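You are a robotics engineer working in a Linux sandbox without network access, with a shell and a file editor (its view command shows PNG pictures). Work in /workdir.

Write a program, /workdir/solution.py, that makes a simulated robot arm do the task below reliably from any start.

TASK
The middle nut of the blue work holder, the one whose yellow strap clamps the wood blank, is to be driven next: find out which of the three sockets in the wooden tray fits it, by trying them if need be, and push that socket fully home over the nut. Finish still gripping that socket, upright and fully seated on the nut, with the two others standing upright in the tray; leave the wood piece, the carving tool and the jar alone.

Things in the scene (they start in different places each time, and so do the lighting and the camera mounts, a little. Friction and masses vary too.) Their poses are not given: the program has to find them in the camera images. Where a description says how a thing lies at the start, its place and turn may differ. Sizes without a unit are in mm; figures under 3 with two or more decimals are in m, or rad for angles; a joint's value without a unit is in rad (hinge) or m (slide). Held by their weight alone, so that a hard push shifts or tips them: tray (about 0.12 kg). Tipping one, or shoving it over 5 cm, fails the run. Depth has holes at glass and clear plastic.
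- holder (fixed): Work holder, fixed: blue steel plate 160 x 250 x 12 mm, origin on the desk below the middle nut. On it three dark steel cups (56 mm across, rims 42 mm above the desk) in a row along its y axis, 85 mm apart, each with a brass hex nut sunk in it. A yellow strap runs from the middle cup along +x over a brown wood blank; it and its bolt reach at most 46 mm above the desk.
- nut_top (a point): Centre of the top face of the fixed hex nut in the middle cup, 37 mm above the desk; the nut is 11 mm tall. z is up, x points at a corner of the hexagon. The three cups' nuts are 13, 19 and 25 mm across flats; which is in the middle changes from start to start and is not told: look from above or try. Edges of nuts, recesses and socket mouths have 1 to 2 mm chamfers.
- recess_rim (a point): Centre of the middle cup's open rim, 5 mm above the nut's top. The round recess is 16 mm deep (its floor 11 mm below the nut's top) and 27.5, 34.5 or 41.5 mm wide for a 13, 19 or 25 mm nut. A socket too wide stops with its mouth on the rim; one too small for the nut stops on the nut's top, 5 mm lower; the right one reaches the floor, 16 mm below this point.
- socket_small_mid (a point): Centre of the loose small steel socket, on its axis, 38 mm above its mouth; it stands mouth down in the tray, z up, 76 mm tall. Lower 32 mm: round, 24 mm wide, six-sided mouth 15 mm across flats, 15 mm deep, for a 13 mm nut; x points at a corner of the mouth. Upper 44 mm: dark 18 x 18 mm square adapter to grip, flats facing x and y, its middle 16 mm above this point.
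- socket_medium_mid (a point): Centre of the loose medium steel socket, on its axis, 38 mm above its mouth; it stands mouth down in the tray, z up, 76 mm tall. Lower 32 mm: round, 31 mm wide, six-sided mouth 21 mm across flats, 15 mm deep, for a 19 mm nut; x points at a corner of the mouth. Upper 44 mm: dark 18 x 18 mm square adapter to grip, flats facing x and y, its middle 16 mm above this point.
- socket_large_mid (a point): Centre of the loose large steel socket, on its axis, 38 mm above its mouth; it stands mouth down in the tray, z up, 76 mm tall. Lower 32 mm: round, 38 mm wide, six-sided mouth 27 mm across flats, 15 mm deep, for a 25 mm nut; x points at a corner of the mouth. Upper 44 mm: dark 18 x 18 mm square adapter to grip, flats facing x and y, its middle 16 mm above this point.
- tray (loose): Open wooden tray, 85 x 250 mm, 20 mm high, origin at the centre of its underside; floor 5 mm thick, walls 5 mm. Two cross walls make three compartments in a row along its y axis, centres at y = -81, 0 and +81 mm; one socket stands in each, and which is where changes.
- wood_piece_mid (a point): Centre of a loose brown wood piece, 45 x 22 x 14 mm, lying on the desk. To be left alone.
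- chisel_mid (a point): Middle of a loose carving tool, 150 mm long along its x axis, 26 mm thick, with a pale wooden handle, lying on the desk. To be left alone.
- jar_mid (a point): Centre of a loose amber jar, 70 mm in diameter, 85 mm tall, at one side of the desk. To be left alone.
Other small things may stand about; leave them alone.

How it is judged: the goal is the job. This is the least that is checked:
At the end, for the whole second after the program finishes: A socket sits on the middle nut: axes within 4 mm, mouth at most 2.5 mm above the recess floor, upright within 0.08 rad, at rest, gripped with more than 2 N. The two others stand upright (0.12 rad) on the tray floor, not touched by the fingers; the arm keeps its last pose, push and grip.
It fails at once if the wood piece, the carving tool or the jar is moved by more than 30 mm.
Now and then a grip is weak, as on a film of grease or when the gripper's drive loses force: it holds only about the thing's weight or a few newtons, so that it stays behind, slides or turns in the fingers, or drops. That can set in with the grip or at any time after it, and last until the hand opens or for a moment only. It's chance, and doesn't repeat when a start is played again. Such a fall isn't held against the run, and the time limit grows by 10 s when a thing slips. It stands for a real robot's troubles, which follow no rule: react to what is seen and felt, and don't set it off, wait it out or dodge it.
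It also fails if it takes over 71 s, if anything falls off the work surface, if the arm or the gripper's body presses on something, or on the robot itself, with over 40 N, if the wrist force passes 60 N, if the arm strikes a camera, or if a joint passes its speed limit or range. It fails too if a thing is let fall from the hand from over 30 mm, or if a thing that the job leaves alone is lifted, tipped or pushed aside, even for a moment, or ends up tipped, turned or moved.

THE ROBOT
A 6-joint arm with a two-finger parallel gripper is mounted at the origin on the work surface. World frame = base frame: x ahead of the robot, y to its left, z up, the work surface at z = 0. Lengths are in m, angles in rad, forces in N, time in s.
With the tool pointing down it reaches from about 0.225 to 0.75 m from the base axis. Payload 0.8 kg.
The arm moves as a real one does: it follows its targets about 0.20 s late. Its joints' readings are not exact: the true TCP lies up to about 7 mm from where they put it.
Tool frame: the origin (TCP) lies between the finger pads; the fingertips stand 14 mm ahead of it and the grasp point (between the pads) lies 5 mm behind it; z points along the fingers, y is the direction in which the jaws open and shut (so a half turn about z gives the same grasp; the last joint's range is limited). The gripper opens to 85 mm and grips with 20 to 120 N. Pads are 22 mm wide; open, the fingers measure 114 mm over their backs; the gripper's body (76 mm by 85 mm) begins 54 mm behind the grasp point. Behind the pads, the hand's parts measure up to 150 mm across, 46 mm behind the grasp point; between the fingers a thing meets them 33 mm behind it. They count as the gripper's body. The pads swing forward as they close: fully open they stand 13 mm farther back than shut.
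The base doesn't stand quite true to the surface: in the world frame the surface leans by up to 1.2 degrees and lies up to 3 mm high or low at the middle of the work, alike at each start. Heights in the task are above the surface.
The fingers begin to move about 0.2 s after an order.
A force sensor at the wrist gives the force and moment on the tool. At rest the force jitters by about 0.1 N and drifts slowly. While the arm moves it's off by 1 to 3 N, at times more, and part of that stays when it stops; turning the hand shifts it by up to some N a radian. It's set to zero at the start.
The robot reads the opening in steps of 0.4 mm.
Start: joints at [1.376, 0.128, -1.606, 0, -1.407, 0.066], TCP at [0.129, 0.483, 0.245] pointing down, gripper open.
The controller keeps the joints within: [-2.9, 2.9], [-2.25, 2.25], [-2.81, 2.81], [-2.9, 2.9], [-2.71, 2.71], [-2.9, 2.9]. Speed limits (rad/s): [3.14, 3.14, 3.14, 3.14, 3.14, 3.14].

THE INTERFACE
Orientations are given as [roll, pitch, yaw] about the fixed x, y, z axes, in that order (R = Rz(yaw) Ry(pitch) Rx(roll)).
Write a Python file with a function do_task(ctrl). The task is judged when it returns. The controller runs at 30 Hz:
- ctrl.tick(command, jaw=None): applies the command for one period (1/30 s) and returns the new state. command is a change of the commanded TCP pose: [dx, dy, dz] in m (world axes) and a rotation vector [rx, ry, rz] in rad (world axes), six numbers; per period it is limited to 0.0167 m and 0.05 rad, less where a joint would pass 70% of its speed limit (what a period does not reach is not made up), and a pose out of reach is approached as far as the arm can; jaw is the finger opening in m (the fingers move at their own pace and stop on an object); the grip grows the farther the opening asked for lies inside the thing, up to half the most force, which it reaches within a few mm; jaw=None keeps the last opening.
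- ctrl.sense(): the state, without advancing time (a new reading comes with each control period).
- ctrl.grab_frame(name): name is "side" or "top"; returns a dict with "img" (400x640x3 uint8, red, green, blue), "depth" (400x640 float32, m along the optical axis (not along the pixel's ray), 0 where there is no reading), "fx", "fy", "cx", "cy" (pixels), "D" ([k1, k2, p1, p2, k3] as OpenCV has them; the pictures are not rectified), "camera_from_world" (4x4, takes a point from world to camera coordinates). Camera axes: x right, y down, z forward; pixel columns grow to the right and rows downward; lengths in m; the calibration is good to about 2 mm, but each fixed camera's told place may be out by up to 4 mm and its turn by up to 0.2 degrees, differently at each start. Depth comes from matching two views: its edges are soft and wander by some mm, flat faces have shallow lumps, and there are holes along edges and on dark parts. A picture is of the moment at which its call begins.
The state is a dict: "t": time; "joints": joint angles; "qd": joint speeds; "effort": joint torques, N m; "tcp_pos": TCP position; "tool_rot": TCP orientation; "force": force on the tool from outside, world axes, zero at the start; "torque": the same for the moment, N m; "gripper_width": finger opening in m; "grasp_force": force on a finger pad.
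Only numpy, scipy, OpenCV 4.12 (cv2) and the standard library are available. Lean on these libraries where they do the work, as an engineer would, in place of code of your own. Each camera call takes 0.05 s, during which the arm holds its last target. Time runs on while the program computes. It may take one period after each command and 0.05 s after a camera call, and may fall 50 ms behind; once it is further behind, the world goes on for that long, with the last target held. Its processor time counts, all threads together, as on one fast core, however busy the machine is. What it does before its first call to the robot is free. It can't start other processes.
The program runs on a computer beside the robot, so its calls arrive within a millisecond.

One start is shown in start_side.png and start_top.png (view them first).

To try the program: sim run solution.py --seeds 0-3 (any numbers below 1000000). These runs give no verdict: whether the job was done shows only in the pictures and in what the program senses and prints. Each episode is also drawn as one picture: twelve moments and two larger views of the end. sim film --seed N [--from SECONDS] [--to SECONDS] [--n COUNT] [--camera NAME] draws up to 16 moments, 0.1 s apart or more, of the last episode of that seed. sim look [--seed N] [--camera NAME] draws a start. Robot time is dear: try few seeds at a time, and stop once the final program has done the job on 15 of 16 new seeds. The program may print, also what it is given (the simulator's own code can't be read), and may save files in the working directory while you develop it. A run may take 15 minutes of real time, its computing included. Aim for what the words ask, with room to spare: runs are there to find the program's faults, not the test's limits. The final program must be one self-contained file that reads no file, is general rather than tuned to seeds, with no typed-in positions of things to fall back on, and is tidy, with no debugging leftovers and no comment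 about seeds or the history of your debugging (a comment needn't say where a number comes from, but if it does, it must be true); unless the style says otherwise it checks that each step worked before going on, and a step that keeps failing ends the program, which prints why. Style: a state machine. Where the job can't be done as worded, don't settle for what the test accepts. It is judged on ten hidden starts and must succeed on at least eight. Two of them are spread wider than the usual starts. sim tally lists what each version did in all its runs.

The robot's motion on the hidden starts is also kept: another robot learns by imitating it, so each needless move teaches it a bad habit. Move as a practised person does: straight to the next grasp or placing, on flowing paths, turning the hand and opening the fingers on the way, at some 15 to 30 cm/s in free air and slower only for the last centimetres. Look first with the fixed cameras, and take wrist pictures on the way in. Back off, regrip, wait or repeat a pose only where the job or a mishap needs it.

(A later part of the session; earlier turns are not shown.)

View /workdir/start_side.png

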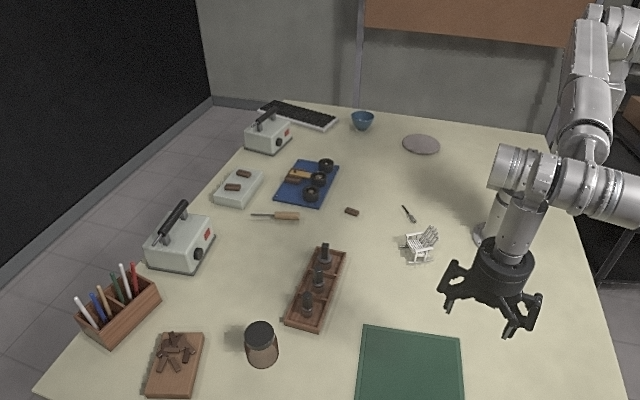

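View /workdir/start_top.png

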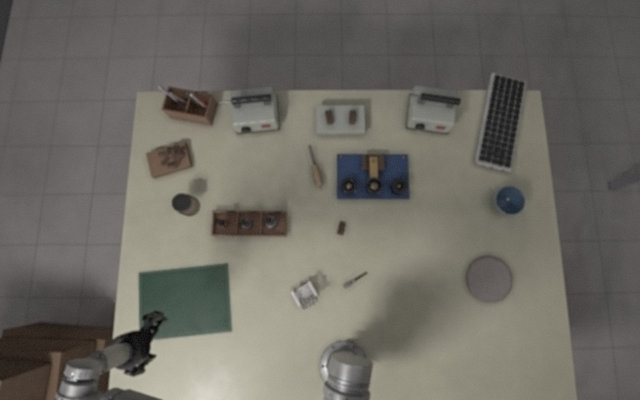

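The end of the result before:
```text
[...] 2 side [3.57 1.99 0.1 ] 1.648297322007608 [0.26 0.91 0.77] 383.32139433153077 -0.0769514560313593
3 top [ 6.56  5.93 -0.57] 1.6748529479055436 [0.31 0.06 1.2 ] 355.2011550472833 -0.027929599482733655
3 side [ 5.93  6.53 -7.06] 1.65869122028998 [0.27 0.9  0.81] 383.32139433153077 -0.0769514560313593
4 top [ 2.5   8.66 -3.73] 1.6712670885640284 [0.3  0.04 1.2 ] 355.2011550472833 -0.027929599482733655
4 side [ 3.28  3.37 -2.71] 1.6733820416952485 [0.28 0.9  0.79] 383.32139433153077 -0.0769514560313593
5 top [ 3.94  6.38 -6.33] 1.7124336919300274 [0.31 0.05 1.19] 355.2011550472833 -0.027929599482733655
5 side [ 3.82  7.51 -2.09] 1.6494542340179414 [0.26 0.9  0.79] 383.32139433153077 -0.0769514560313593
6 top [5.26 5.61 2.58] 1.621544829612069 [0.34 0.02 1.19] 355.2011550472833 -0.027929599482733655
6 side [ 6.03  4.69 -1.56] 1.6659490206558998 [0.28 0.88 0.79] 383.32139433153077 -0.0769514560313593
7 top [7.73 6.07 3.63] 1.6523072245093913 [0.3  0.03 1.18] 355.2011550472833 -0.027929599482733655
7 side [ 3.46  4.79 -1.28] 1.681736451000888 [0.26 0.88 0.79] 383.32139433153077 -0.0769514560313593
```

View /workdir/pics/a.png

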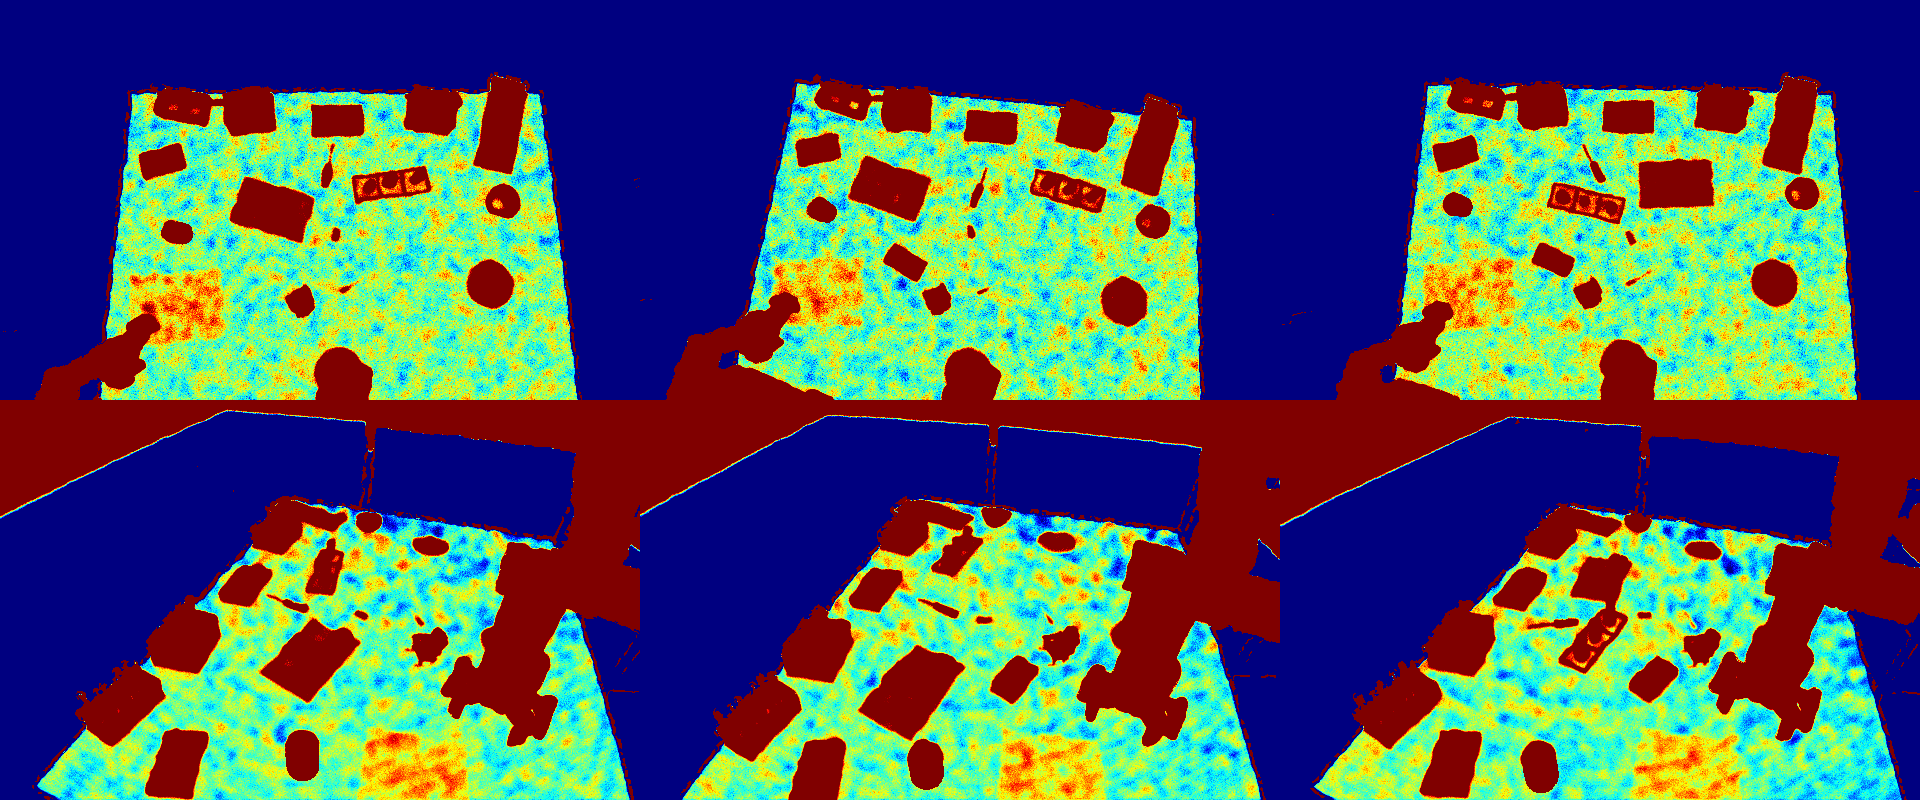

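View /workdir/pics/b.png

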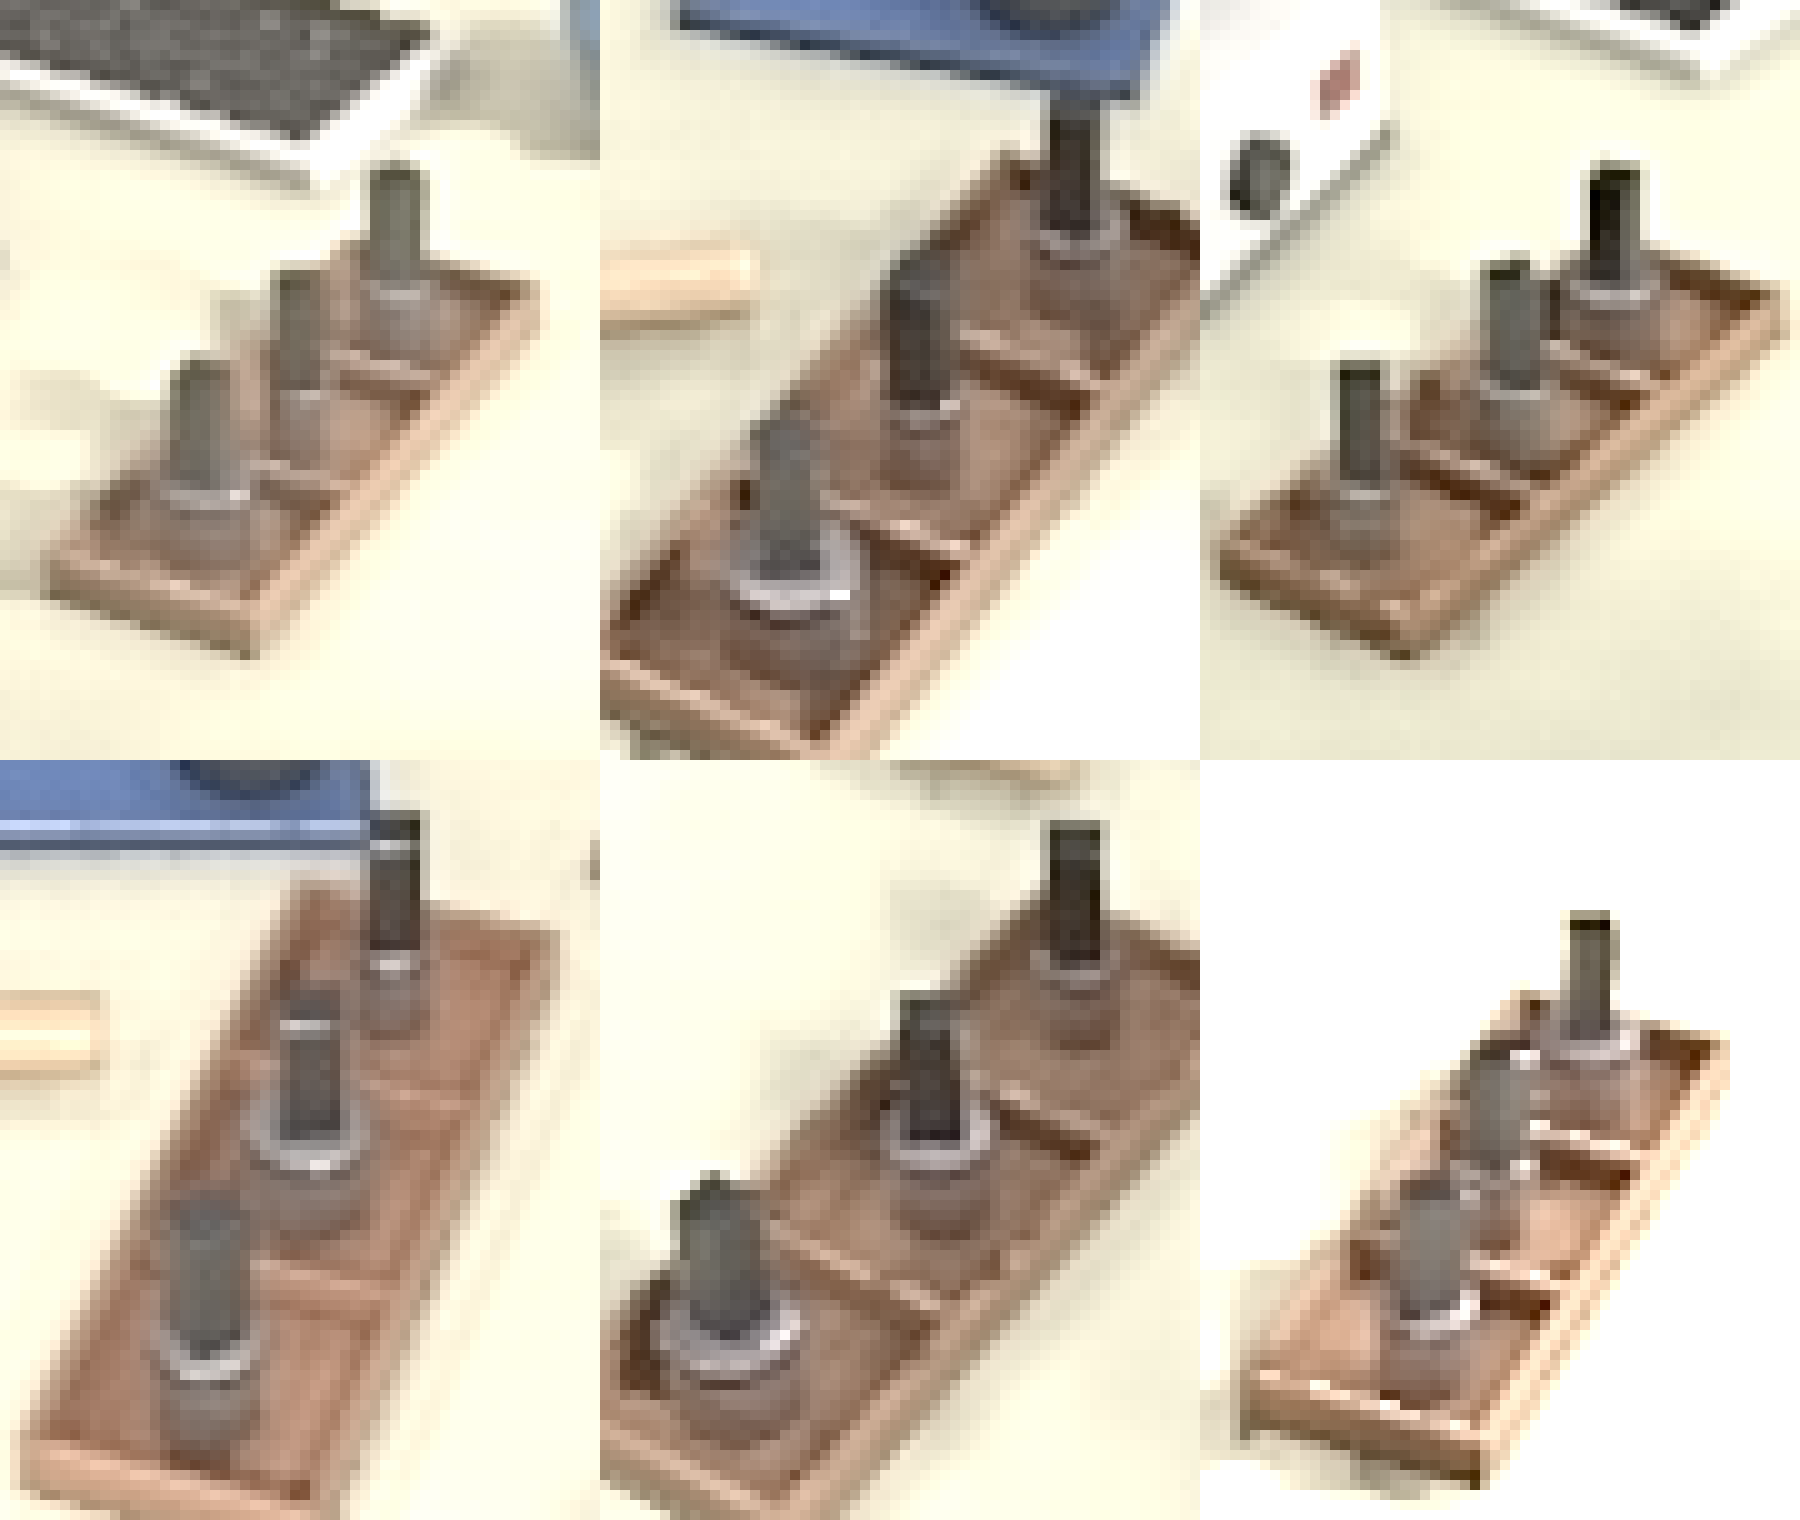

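```bash
cd /workdir; cat > dev/coarse.py <<'E'
import numpy as np, cv2, itertools
from scipy import ndimage
def cloud(fs):
    f=fs[0];D=np.array([g['depth'] for g in fs]);n=(D>0).sum(0);d=D.sum(0)/np.maximum(n,1)
    V,U=np.mgrid[:400,:640]
    p=cv2.undistortPoints(np.stack([U,V],-1).reshape(-1,1,2).astype('f4'),np.array([[f['fx'],0,f['cx']],[0,f['fy'],f['cy']],[0,0,1]]),f['D']).reshape(400,640,2)
    T=np.linalg.inv(f['camera_from_world']);return np.dstack([p*d[...,None],d])@T[:3,:3].T+T[:3,3]
def coarse(fs):
    P=cloud(fs);img=np.mean([g['img'] for g in fs],0)
    m=(P[...,0]>.2)&(P[...,0]<.75)&(abs(P[...,1])<.45)&(abs(P[...,2])<.03)
    Q=P[m];A=np.c_[Q[:,:2],np.ones(len(Q))];w=np.ones(len(Q),bool)
    for t in(.01,.006,.004,.004,.004):
        c=np.linalg.lstsq(A[w],Q[w,2],rcond=None)[0];w=abs(A@c-Q[:,2])<t
    h=P[...,2]-P[...,:2]@c[:2]-c[2]
    R,G,B=img.transpose(2,0,1)
    blue=(B>1.25*R)&(h>.005)&(h<.02)
    L,n=ndimage.label(blue);k=np.argmax(np.bincount(L.ravel())[1:])+1
    (x,y),(a,b),an=cv2.minAreaRect((P[L==k][:,:2]*1000).astype('f4'))
    an=np.radians(an+(90 if a>b else 0));an=(an+np.pi/2)%np.pi-np.pi/2
    ex=np.array([np.cos(an),np.sin(an)]);ey=np.array([-ex[1],ex[0]]);o=np.array([x,y])/1000-.045*ex
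    cups=[]
    for j in(-1,0,1):
        q=o+j*.085*ey
        for _ in range(5): q=P[(np.linalg.norm(P[...,:2]-q,axis=2)<.033)&(h>.03)][:,:2].mean(0)
        cups.append(q)
    cup=(cups[0]+cups[2])/2
    L,n=ndimage.label((h>.055)&(h<.3)&(P[...,0]>.2));S=[]
    for k in range(1,n+1):
        m=L==k
        if 15<m.sum()<120 and .07<h[m].max()<.095: S.append(P[m&(h>.068)][:,:2].mean(0))
    best=min(itertools.permutations(S,3),key=lambda s:np.linalg.norm(s[0]+s[2]-2*s[1])+abs(np.linalg.norm(s[0]-s[2])-.162)+(s[0][1]>s[2][1]))
    return dict(plane=c,cup=cup,yaw=an,ab=(a,b),off=(np.array([x,y])/1000-cup)@ex,socks=np.array(best),n=len(S))
E
cat > dev/t.py <<'E'
import pickle,sys;sys.path.insert(0,'dev')
from coarse import *
np.set_printoptions(precision=4,suppress=True,linewidth=200)
for k in range(8): print(k,coarse(pickle.load(open(f'data/f{k}.pkl','rb'))['top']))
E
python3 dev/t.py
cat > dev/e1b.py <<'E'
import pickle
from scipy.spatial.transform import Rotation as Ro
def do_task(ctrl):
    fr={n:[ctrl.grab_frame(n) for i in range(4)] for n in ("top","side")}
    sc=coarse(fr['top']); s=ctrl.sense(); print(s['t'],sc)
    st=dict(p=s['tcp_pos'].copy(),R=Ro.from_euler('xyz',s['tool_rot']));log=[];pics=[]
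    def step(p,R,jaw=None,tag=''):
        s=ctrl.tick(np.r_[p-st['p'],(R*st['R'].inv()).as_rotvec()],jaw);st['p']=p.copy();st['R']=R
        log.append(dict(s,cmd=p.copy(),tag=tag));return s
    def move(p,yaw,T,jaw=None,tag='mv'):
        p=np.array(p);p0=st['p'];R0=st['R'];rv=(Ro.from_euler('xyz',[np.pi,0,yaw])*R0.inv()).as_rotvec();n=int(T*30)
        for i in range(1,n+1):
            u=i/n;u=u*u*(3-2*u);s=step(p0+(p-p0)*u,Ro.from_rotvec(rv*u)*R0,jaw,tag)
        return s
    def hold(T,jaw=None,tag='hold'):
        for i in range(int(T*30)): s=step(st['p'],st['R'],jaw,tag)
        return s
    def pic(tag): pics.append((tag,ctrl.sense(),{n:[ctrl.grab_frame(n) for i in range(2)] for n in ("top","side")}))
    Y=np.pi/2
    for j in (0,2,1):
        x,y=sc['socks'][j]
        move([x,y,.13],Y,2.5 if j==0 else 1.2,.045);hold(.4);pic('above')
        move([x,y,.058],Y,1);hold(.4);pic('open')
        s=hold(1.5,0.0,'close');print(j,'w',s['gripper_width'],s['grasp_force'],s['force']);pic('closed')
        if j!=1:
            hold(.8,.045,'open');move([x,y,.13],Y,.8)
    move([x,y,.17],Y,1);hold(.5);pic('lift')
    x,y=sc['cup'];move([x,y,.17],Y,1.5);move([x,y,.125],Y,.7);s=hold(.6);pic('hover');f0=s['force']
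    while s['force'][2]-f0[2]<12 and st['p'][2]>.07: s=step(st['p']-[0,0,.0002],st['R'],None,'down')
    hold(1);pic('contact')
    for d in([1,0,0],[-1,0,0],[-1,0,0],[1,0,0],[0,1,0],[0,-1,0],[0,-1,0],[0,1,0]):
        for i in range(20): s=step(st['p']+np.array(d)*.0001,st['R'],None,'lat')
    hold(.5)
    pickle.dump((fr,sc,log,pics),open('/workdir/data/e1_%d.pkl'%(sc['cup'][0]*1e4),'wb'))
E
cat dev/coarse.py dev/e1b.py > dev/e1.py; sim run dev/e1.py --seeds 1-2; ls data pics
```

```text
0 {'plane': array([ 0.0056,  0.0075, -0.005 ]), 'cup': array([0.4791, 0.2336]), 'yaw': np.float64(-0.2873558805678762), 'ab': (243.91055297851562, 155.59536743164062), 'off': np.float64(0.04213694730286799), 'socks': array([[ 0.6151, -0.259 ],
       [ 0.608 , -0.17  ],
       [ 0.5867, -0.103 ]]), 'n': 3}
1 {'plane': array([ 0.005 ,  0.0085, -0.011 ]), 'cup': array([0.5294, 0.341 ]), 'yaw': np.float64(-0.2581290191848016), 'ab': (242.17947387695312, 154.42066955566406), 'off': np.float64(0.03970477336047769), 'socks': array([[ 0.6004, -0.3611],
       [ 0.6125, -0.2768],
       [ 0.6348, -0.2088]]), 'n': 3}
2 {'plane': array([0.0061, 0.0038, 0.0004]), 'cup': array([ 0.5483, -0.1707]), 'yaw': np.float64(0.04620374767351643), 'ab': (151.6763458251953, 239.05921936035156), 'off': np.float64(0.04133416575967583), 'socks': array([[0.4956, 0.0504],
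       [0.5141, 0.1382],
       [0.5271, 0.2123]]), 'n': 3}
3 {'plane': array([ 0.0066,  0.0059, -0.0038]), 'cup': array([0.4864, 0.141 ]), 'yaw': np.float64(-0.24713442494051918), 'ab': (242.1800537109375, 154.0419464111328), 'off': np.float64(0.039411935355423575), 'socks': array([[ 0.6445, -0.2657],
       [ 0.6559, -0.1875],
       [ 0.6837, -0.115 ]]), 'n': 3}
4 {'plane': array([ 0.0025,  0.0087, -0.005 ]), 'cup': array([ 0.5601, -0.1453]), 'yaw': np.float64(0.27436659531188123), 'ab': (151.95985412597656, 244.5661163330078), 'off': np.float64(0.0398237457585422), 'socks': array([[0.4596, 0.0468],
       [0.4672, 0.1282],
       [0.4724, 0.2174]]), 'n': 3}
5 {'plane': array([ 0.0039,  0.0064, -0.0083]), 'cup': array([ 0.5272, -0.1882]), 'yaw': np.float64(-0.13931235346702575), 'ab': (244.62631225585938, 155.80555725097656), 'off': np.float64(0.039640788409895024), 'socks': array([[0.5449, 0.0934],
       [0.5605, 0.1708],
       [0.5908, 0.2579]]), 'n': 3}
6 {'plane': array([ 0.0053,  0.0056, -0.0001]), 'cup': array([nan, nan]), 'yaw': np.float64(-0.2362779155987571), 'ab': (79.97193908691406, 77.80267333984375), 'off': np.float64(nan), 'socks': array([[ 0.5078, -0.2195],
       [ 0.5186, -0.1316],
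       [ 0.519 , -0.0495]]), 'n': 3}
7 {'plane': array([ 0.0077,  0.0061, -0.0002]), 'cup': array([ 0.5354, -0.1732]), 'yaw': np.float64(-0.15932201431733617), 'ab': (240.3307647705078, 154.4713134765625), 'off': np.float64(0.04074797158925527), 'socks': array([[0.5102, 0.0742],
       [0.4909, 0.1656],
       [0.4789, 0.2303]]), 'n': 3}
seed 1: stopped at 37.83 s: the program stopped with an error, or used up its computing time (37.83 s, 0.16 s of it while the program computed)
  peaks (forces smoothed over 0.04 s; joint_speed as a share of its limit): {'wrist_N': 14.83, 'joint_speed': 0.3}
  printed:
    Traceback (most recent call last):
      File "/workdir/dev/e1.py", line 66, in do_task
        pickle.dump((fr,sc,log,pics),open('/workdir/data/e1_%d.pkl'%(sc['cup'][0]*1e4),'wb'))
        ~~~~~~~~~~~^^^^^^^^^^^^^^^^^^^^^^^^^^^^^^^^^^^^^^^^^^^^^^^^^^^^^^^^^^^^^^^^^^^^^^^^^^
    OSError: [Errno 27] File too large
    0.5583 {'plane': array([ 0.00257172,  0.00856048, -0.00500955]), 'cup': array([ 0.56047727, -0.14529803]), 'yaw': np.float64(0.2690771579128204), 'ab': (152.40921020507812, 244.20147705078125), 'off': np.float64(0.03938547753162807), 'socks': array([[0.46021546, 0.04615298],
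           [0.46804429, 0.12838342],
           [0.47307453, 0.21702218]]), 'n': 3}
    0 w 0.019012 58.463011756539345 [-0.31611729  0.29600004  6.48843502]
    2 w 0.022504 58.310701847076416 [-0.85854038 -0.56462719  7.83470508]
    1 w 0.020176 58.303689658641815 [-0.84666056 -0.4125719   7.29242802]
seed 2: stopped at 41.28 s: the program stopped with an error, or used up its computing time (41.28 s, 0.17 s of it while the program computed)
  peaks (forces smoothed over 0.04 s; joint_speed as a share of its limit): {'wrist_N': 5.04, 'joint_speed': 0.44}
  printed:
    Traceback (most recent call last):
      File "/workdir/dev/e1.py", line 66, in do_task
        pickle.dump((fr,sc,log,pics),open('/workdir/data/e1_%d.pkl'%(sc['cup'][0]*1e4),'wb'))
        ~~~~~~~~~~~^^^^^^^^^^^^^^^^^^^^^^^^^^^^^^^^^^^^^^^^^^^^^^^^^^^^^^^^^^^^^^^^^^^^^^^^^^
    OSError: [Errno 27] File too large
    0.575 {'plane': array([ 0.00652745,  0.00589936, -0.00383354]), 'cup': array([0.48621821, 0.14093902]), 'yaw': np.float64(-0.24620285119120933), 'ab': (241.81024169921875, 153.87905883789062), 'off': np.float64(0.03933369741070864), 'socks': array([[ 0.64434031, -0.26563154],
           [ 0.65548449, -0.18775534],
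           [ 0.6842678 , -0.11546318]]), 'n': 3}
    0 w 0.015908 58.37040139362216 [0.22632308 0.14374929 5.22943444]
    2 w 0.017072 56.01809011772275 [-0.42523662 -0.0587423   3.04887574]
    1 w 0.000388 10.834119867067784 [-0.21966511  0.35170026  0.75452946]
seed 1 drawn, picture: /workdir/pics/film_10_1.png
seed 2 drawn, picture: /workdir/pics/film_10_2.png
2 run
data:
e1_4862.pkl
e1_5604.pkl
f0.pkl
f1.pkl
f2.pkl
f3.pkl
f4.pkl
f5.pkl
f6.pkl
f7.pkl

pics:
a.png
b.png
film_10_1.png
film_10_2.png
zside.png
ztop.png
/workdir/dev/coarse.py:24: RuntimeWarning: Mean of empty slice.
  for _ in range(5): q=P[(np.linalg.norm(P[...,:2]-q,axis=2)<.033)&(h>.03)][:,:2].mean(0)
numpy/_core/_methods.py:136: RuntimeWarning: invalid value encountered in divide
  ret = um.true_divide(
```

View /workdir/pics/film_10_2.png

View /workdir/pics/film_10_1.png

```bash
cd /workdir; ls -la data; df -h .
```

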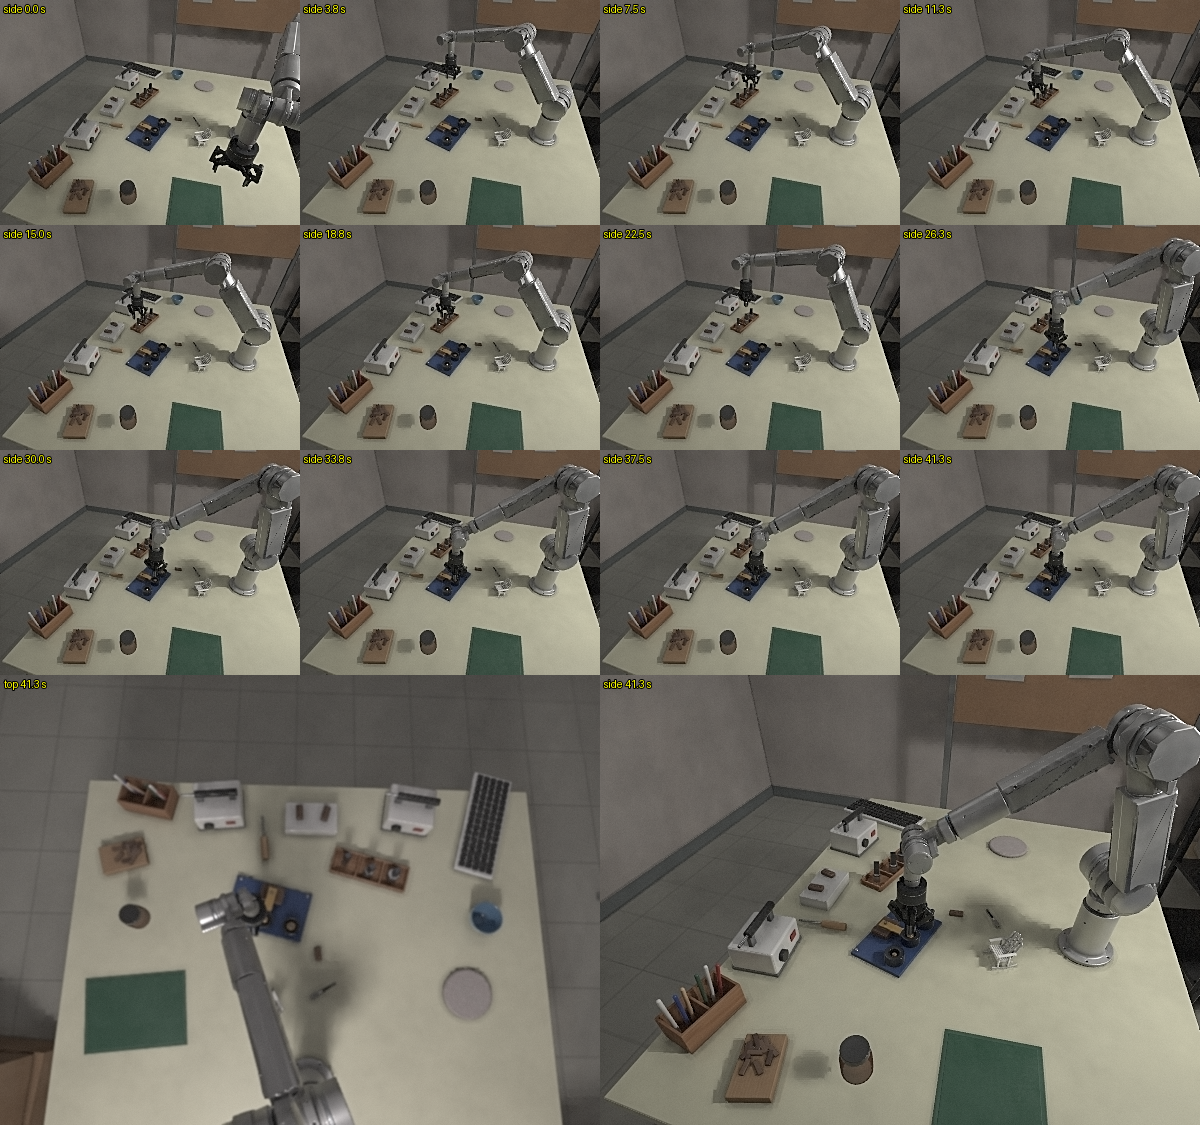

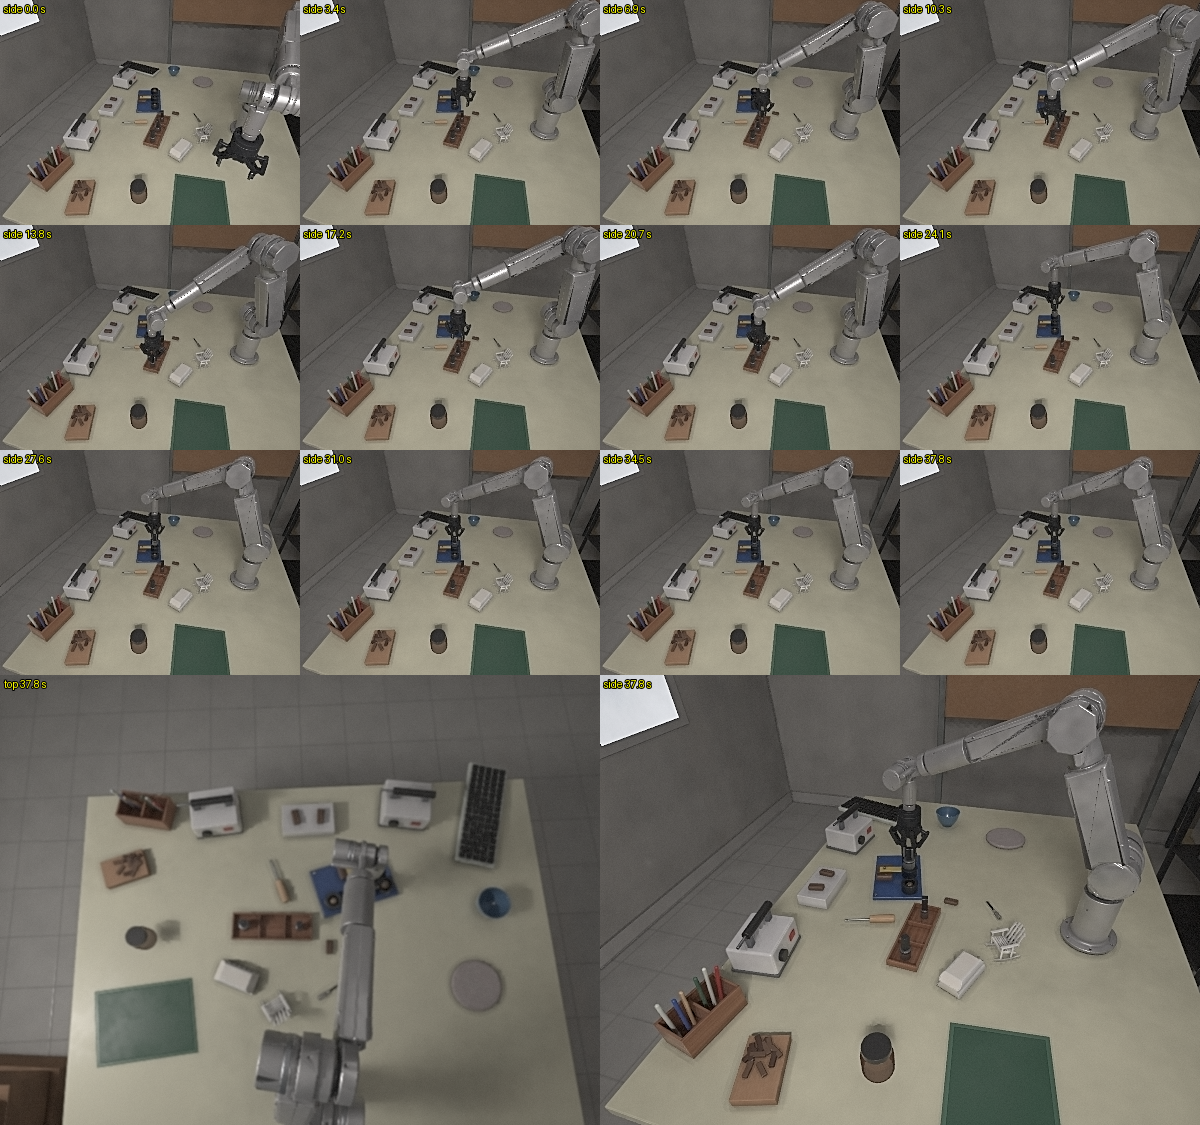

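```text
total 243112
drwxr-xr-x 2 agent agent     4096 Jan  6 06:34 .
drwxr-xr-x 5 agent agent     4096 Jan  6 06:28 ..
-rw-r--r-- 1 agent agent 67108864 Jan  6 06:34 e1_4862.pkl
-rw-r--r-- 1 agent agent 67108864 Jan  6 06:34 e1_5604.pkl
-rw-r--r-- 1 agent agent 14339295 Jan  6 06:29 f0.pkl
-rw-r--r-- 1 agent agent 14339295 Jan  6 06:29 f1.pkl
-rw-r--r-- 1 agent agent 14339295 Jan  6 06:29 f2.pkl
-rw-r--r-- 1 agent agent 14339295 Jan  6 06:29 f3.pkl
-rw-r--r-- 1 agent agent 14339295 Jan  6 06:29 f4.pkl
-rw-r--r-- 1 agent agent 14339295 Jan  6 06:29 f5.pkl
-rw-r--r-- 1 agent agent 14339295 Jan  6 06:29 f6.pkl
-rw-r--r-- 1 agent agent 14339295 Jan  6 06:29 f7.pkl
Filesystem      Size  Used Avail Use% Mounted on
/dev/vda        252G  2.0G   80G   3% /
```

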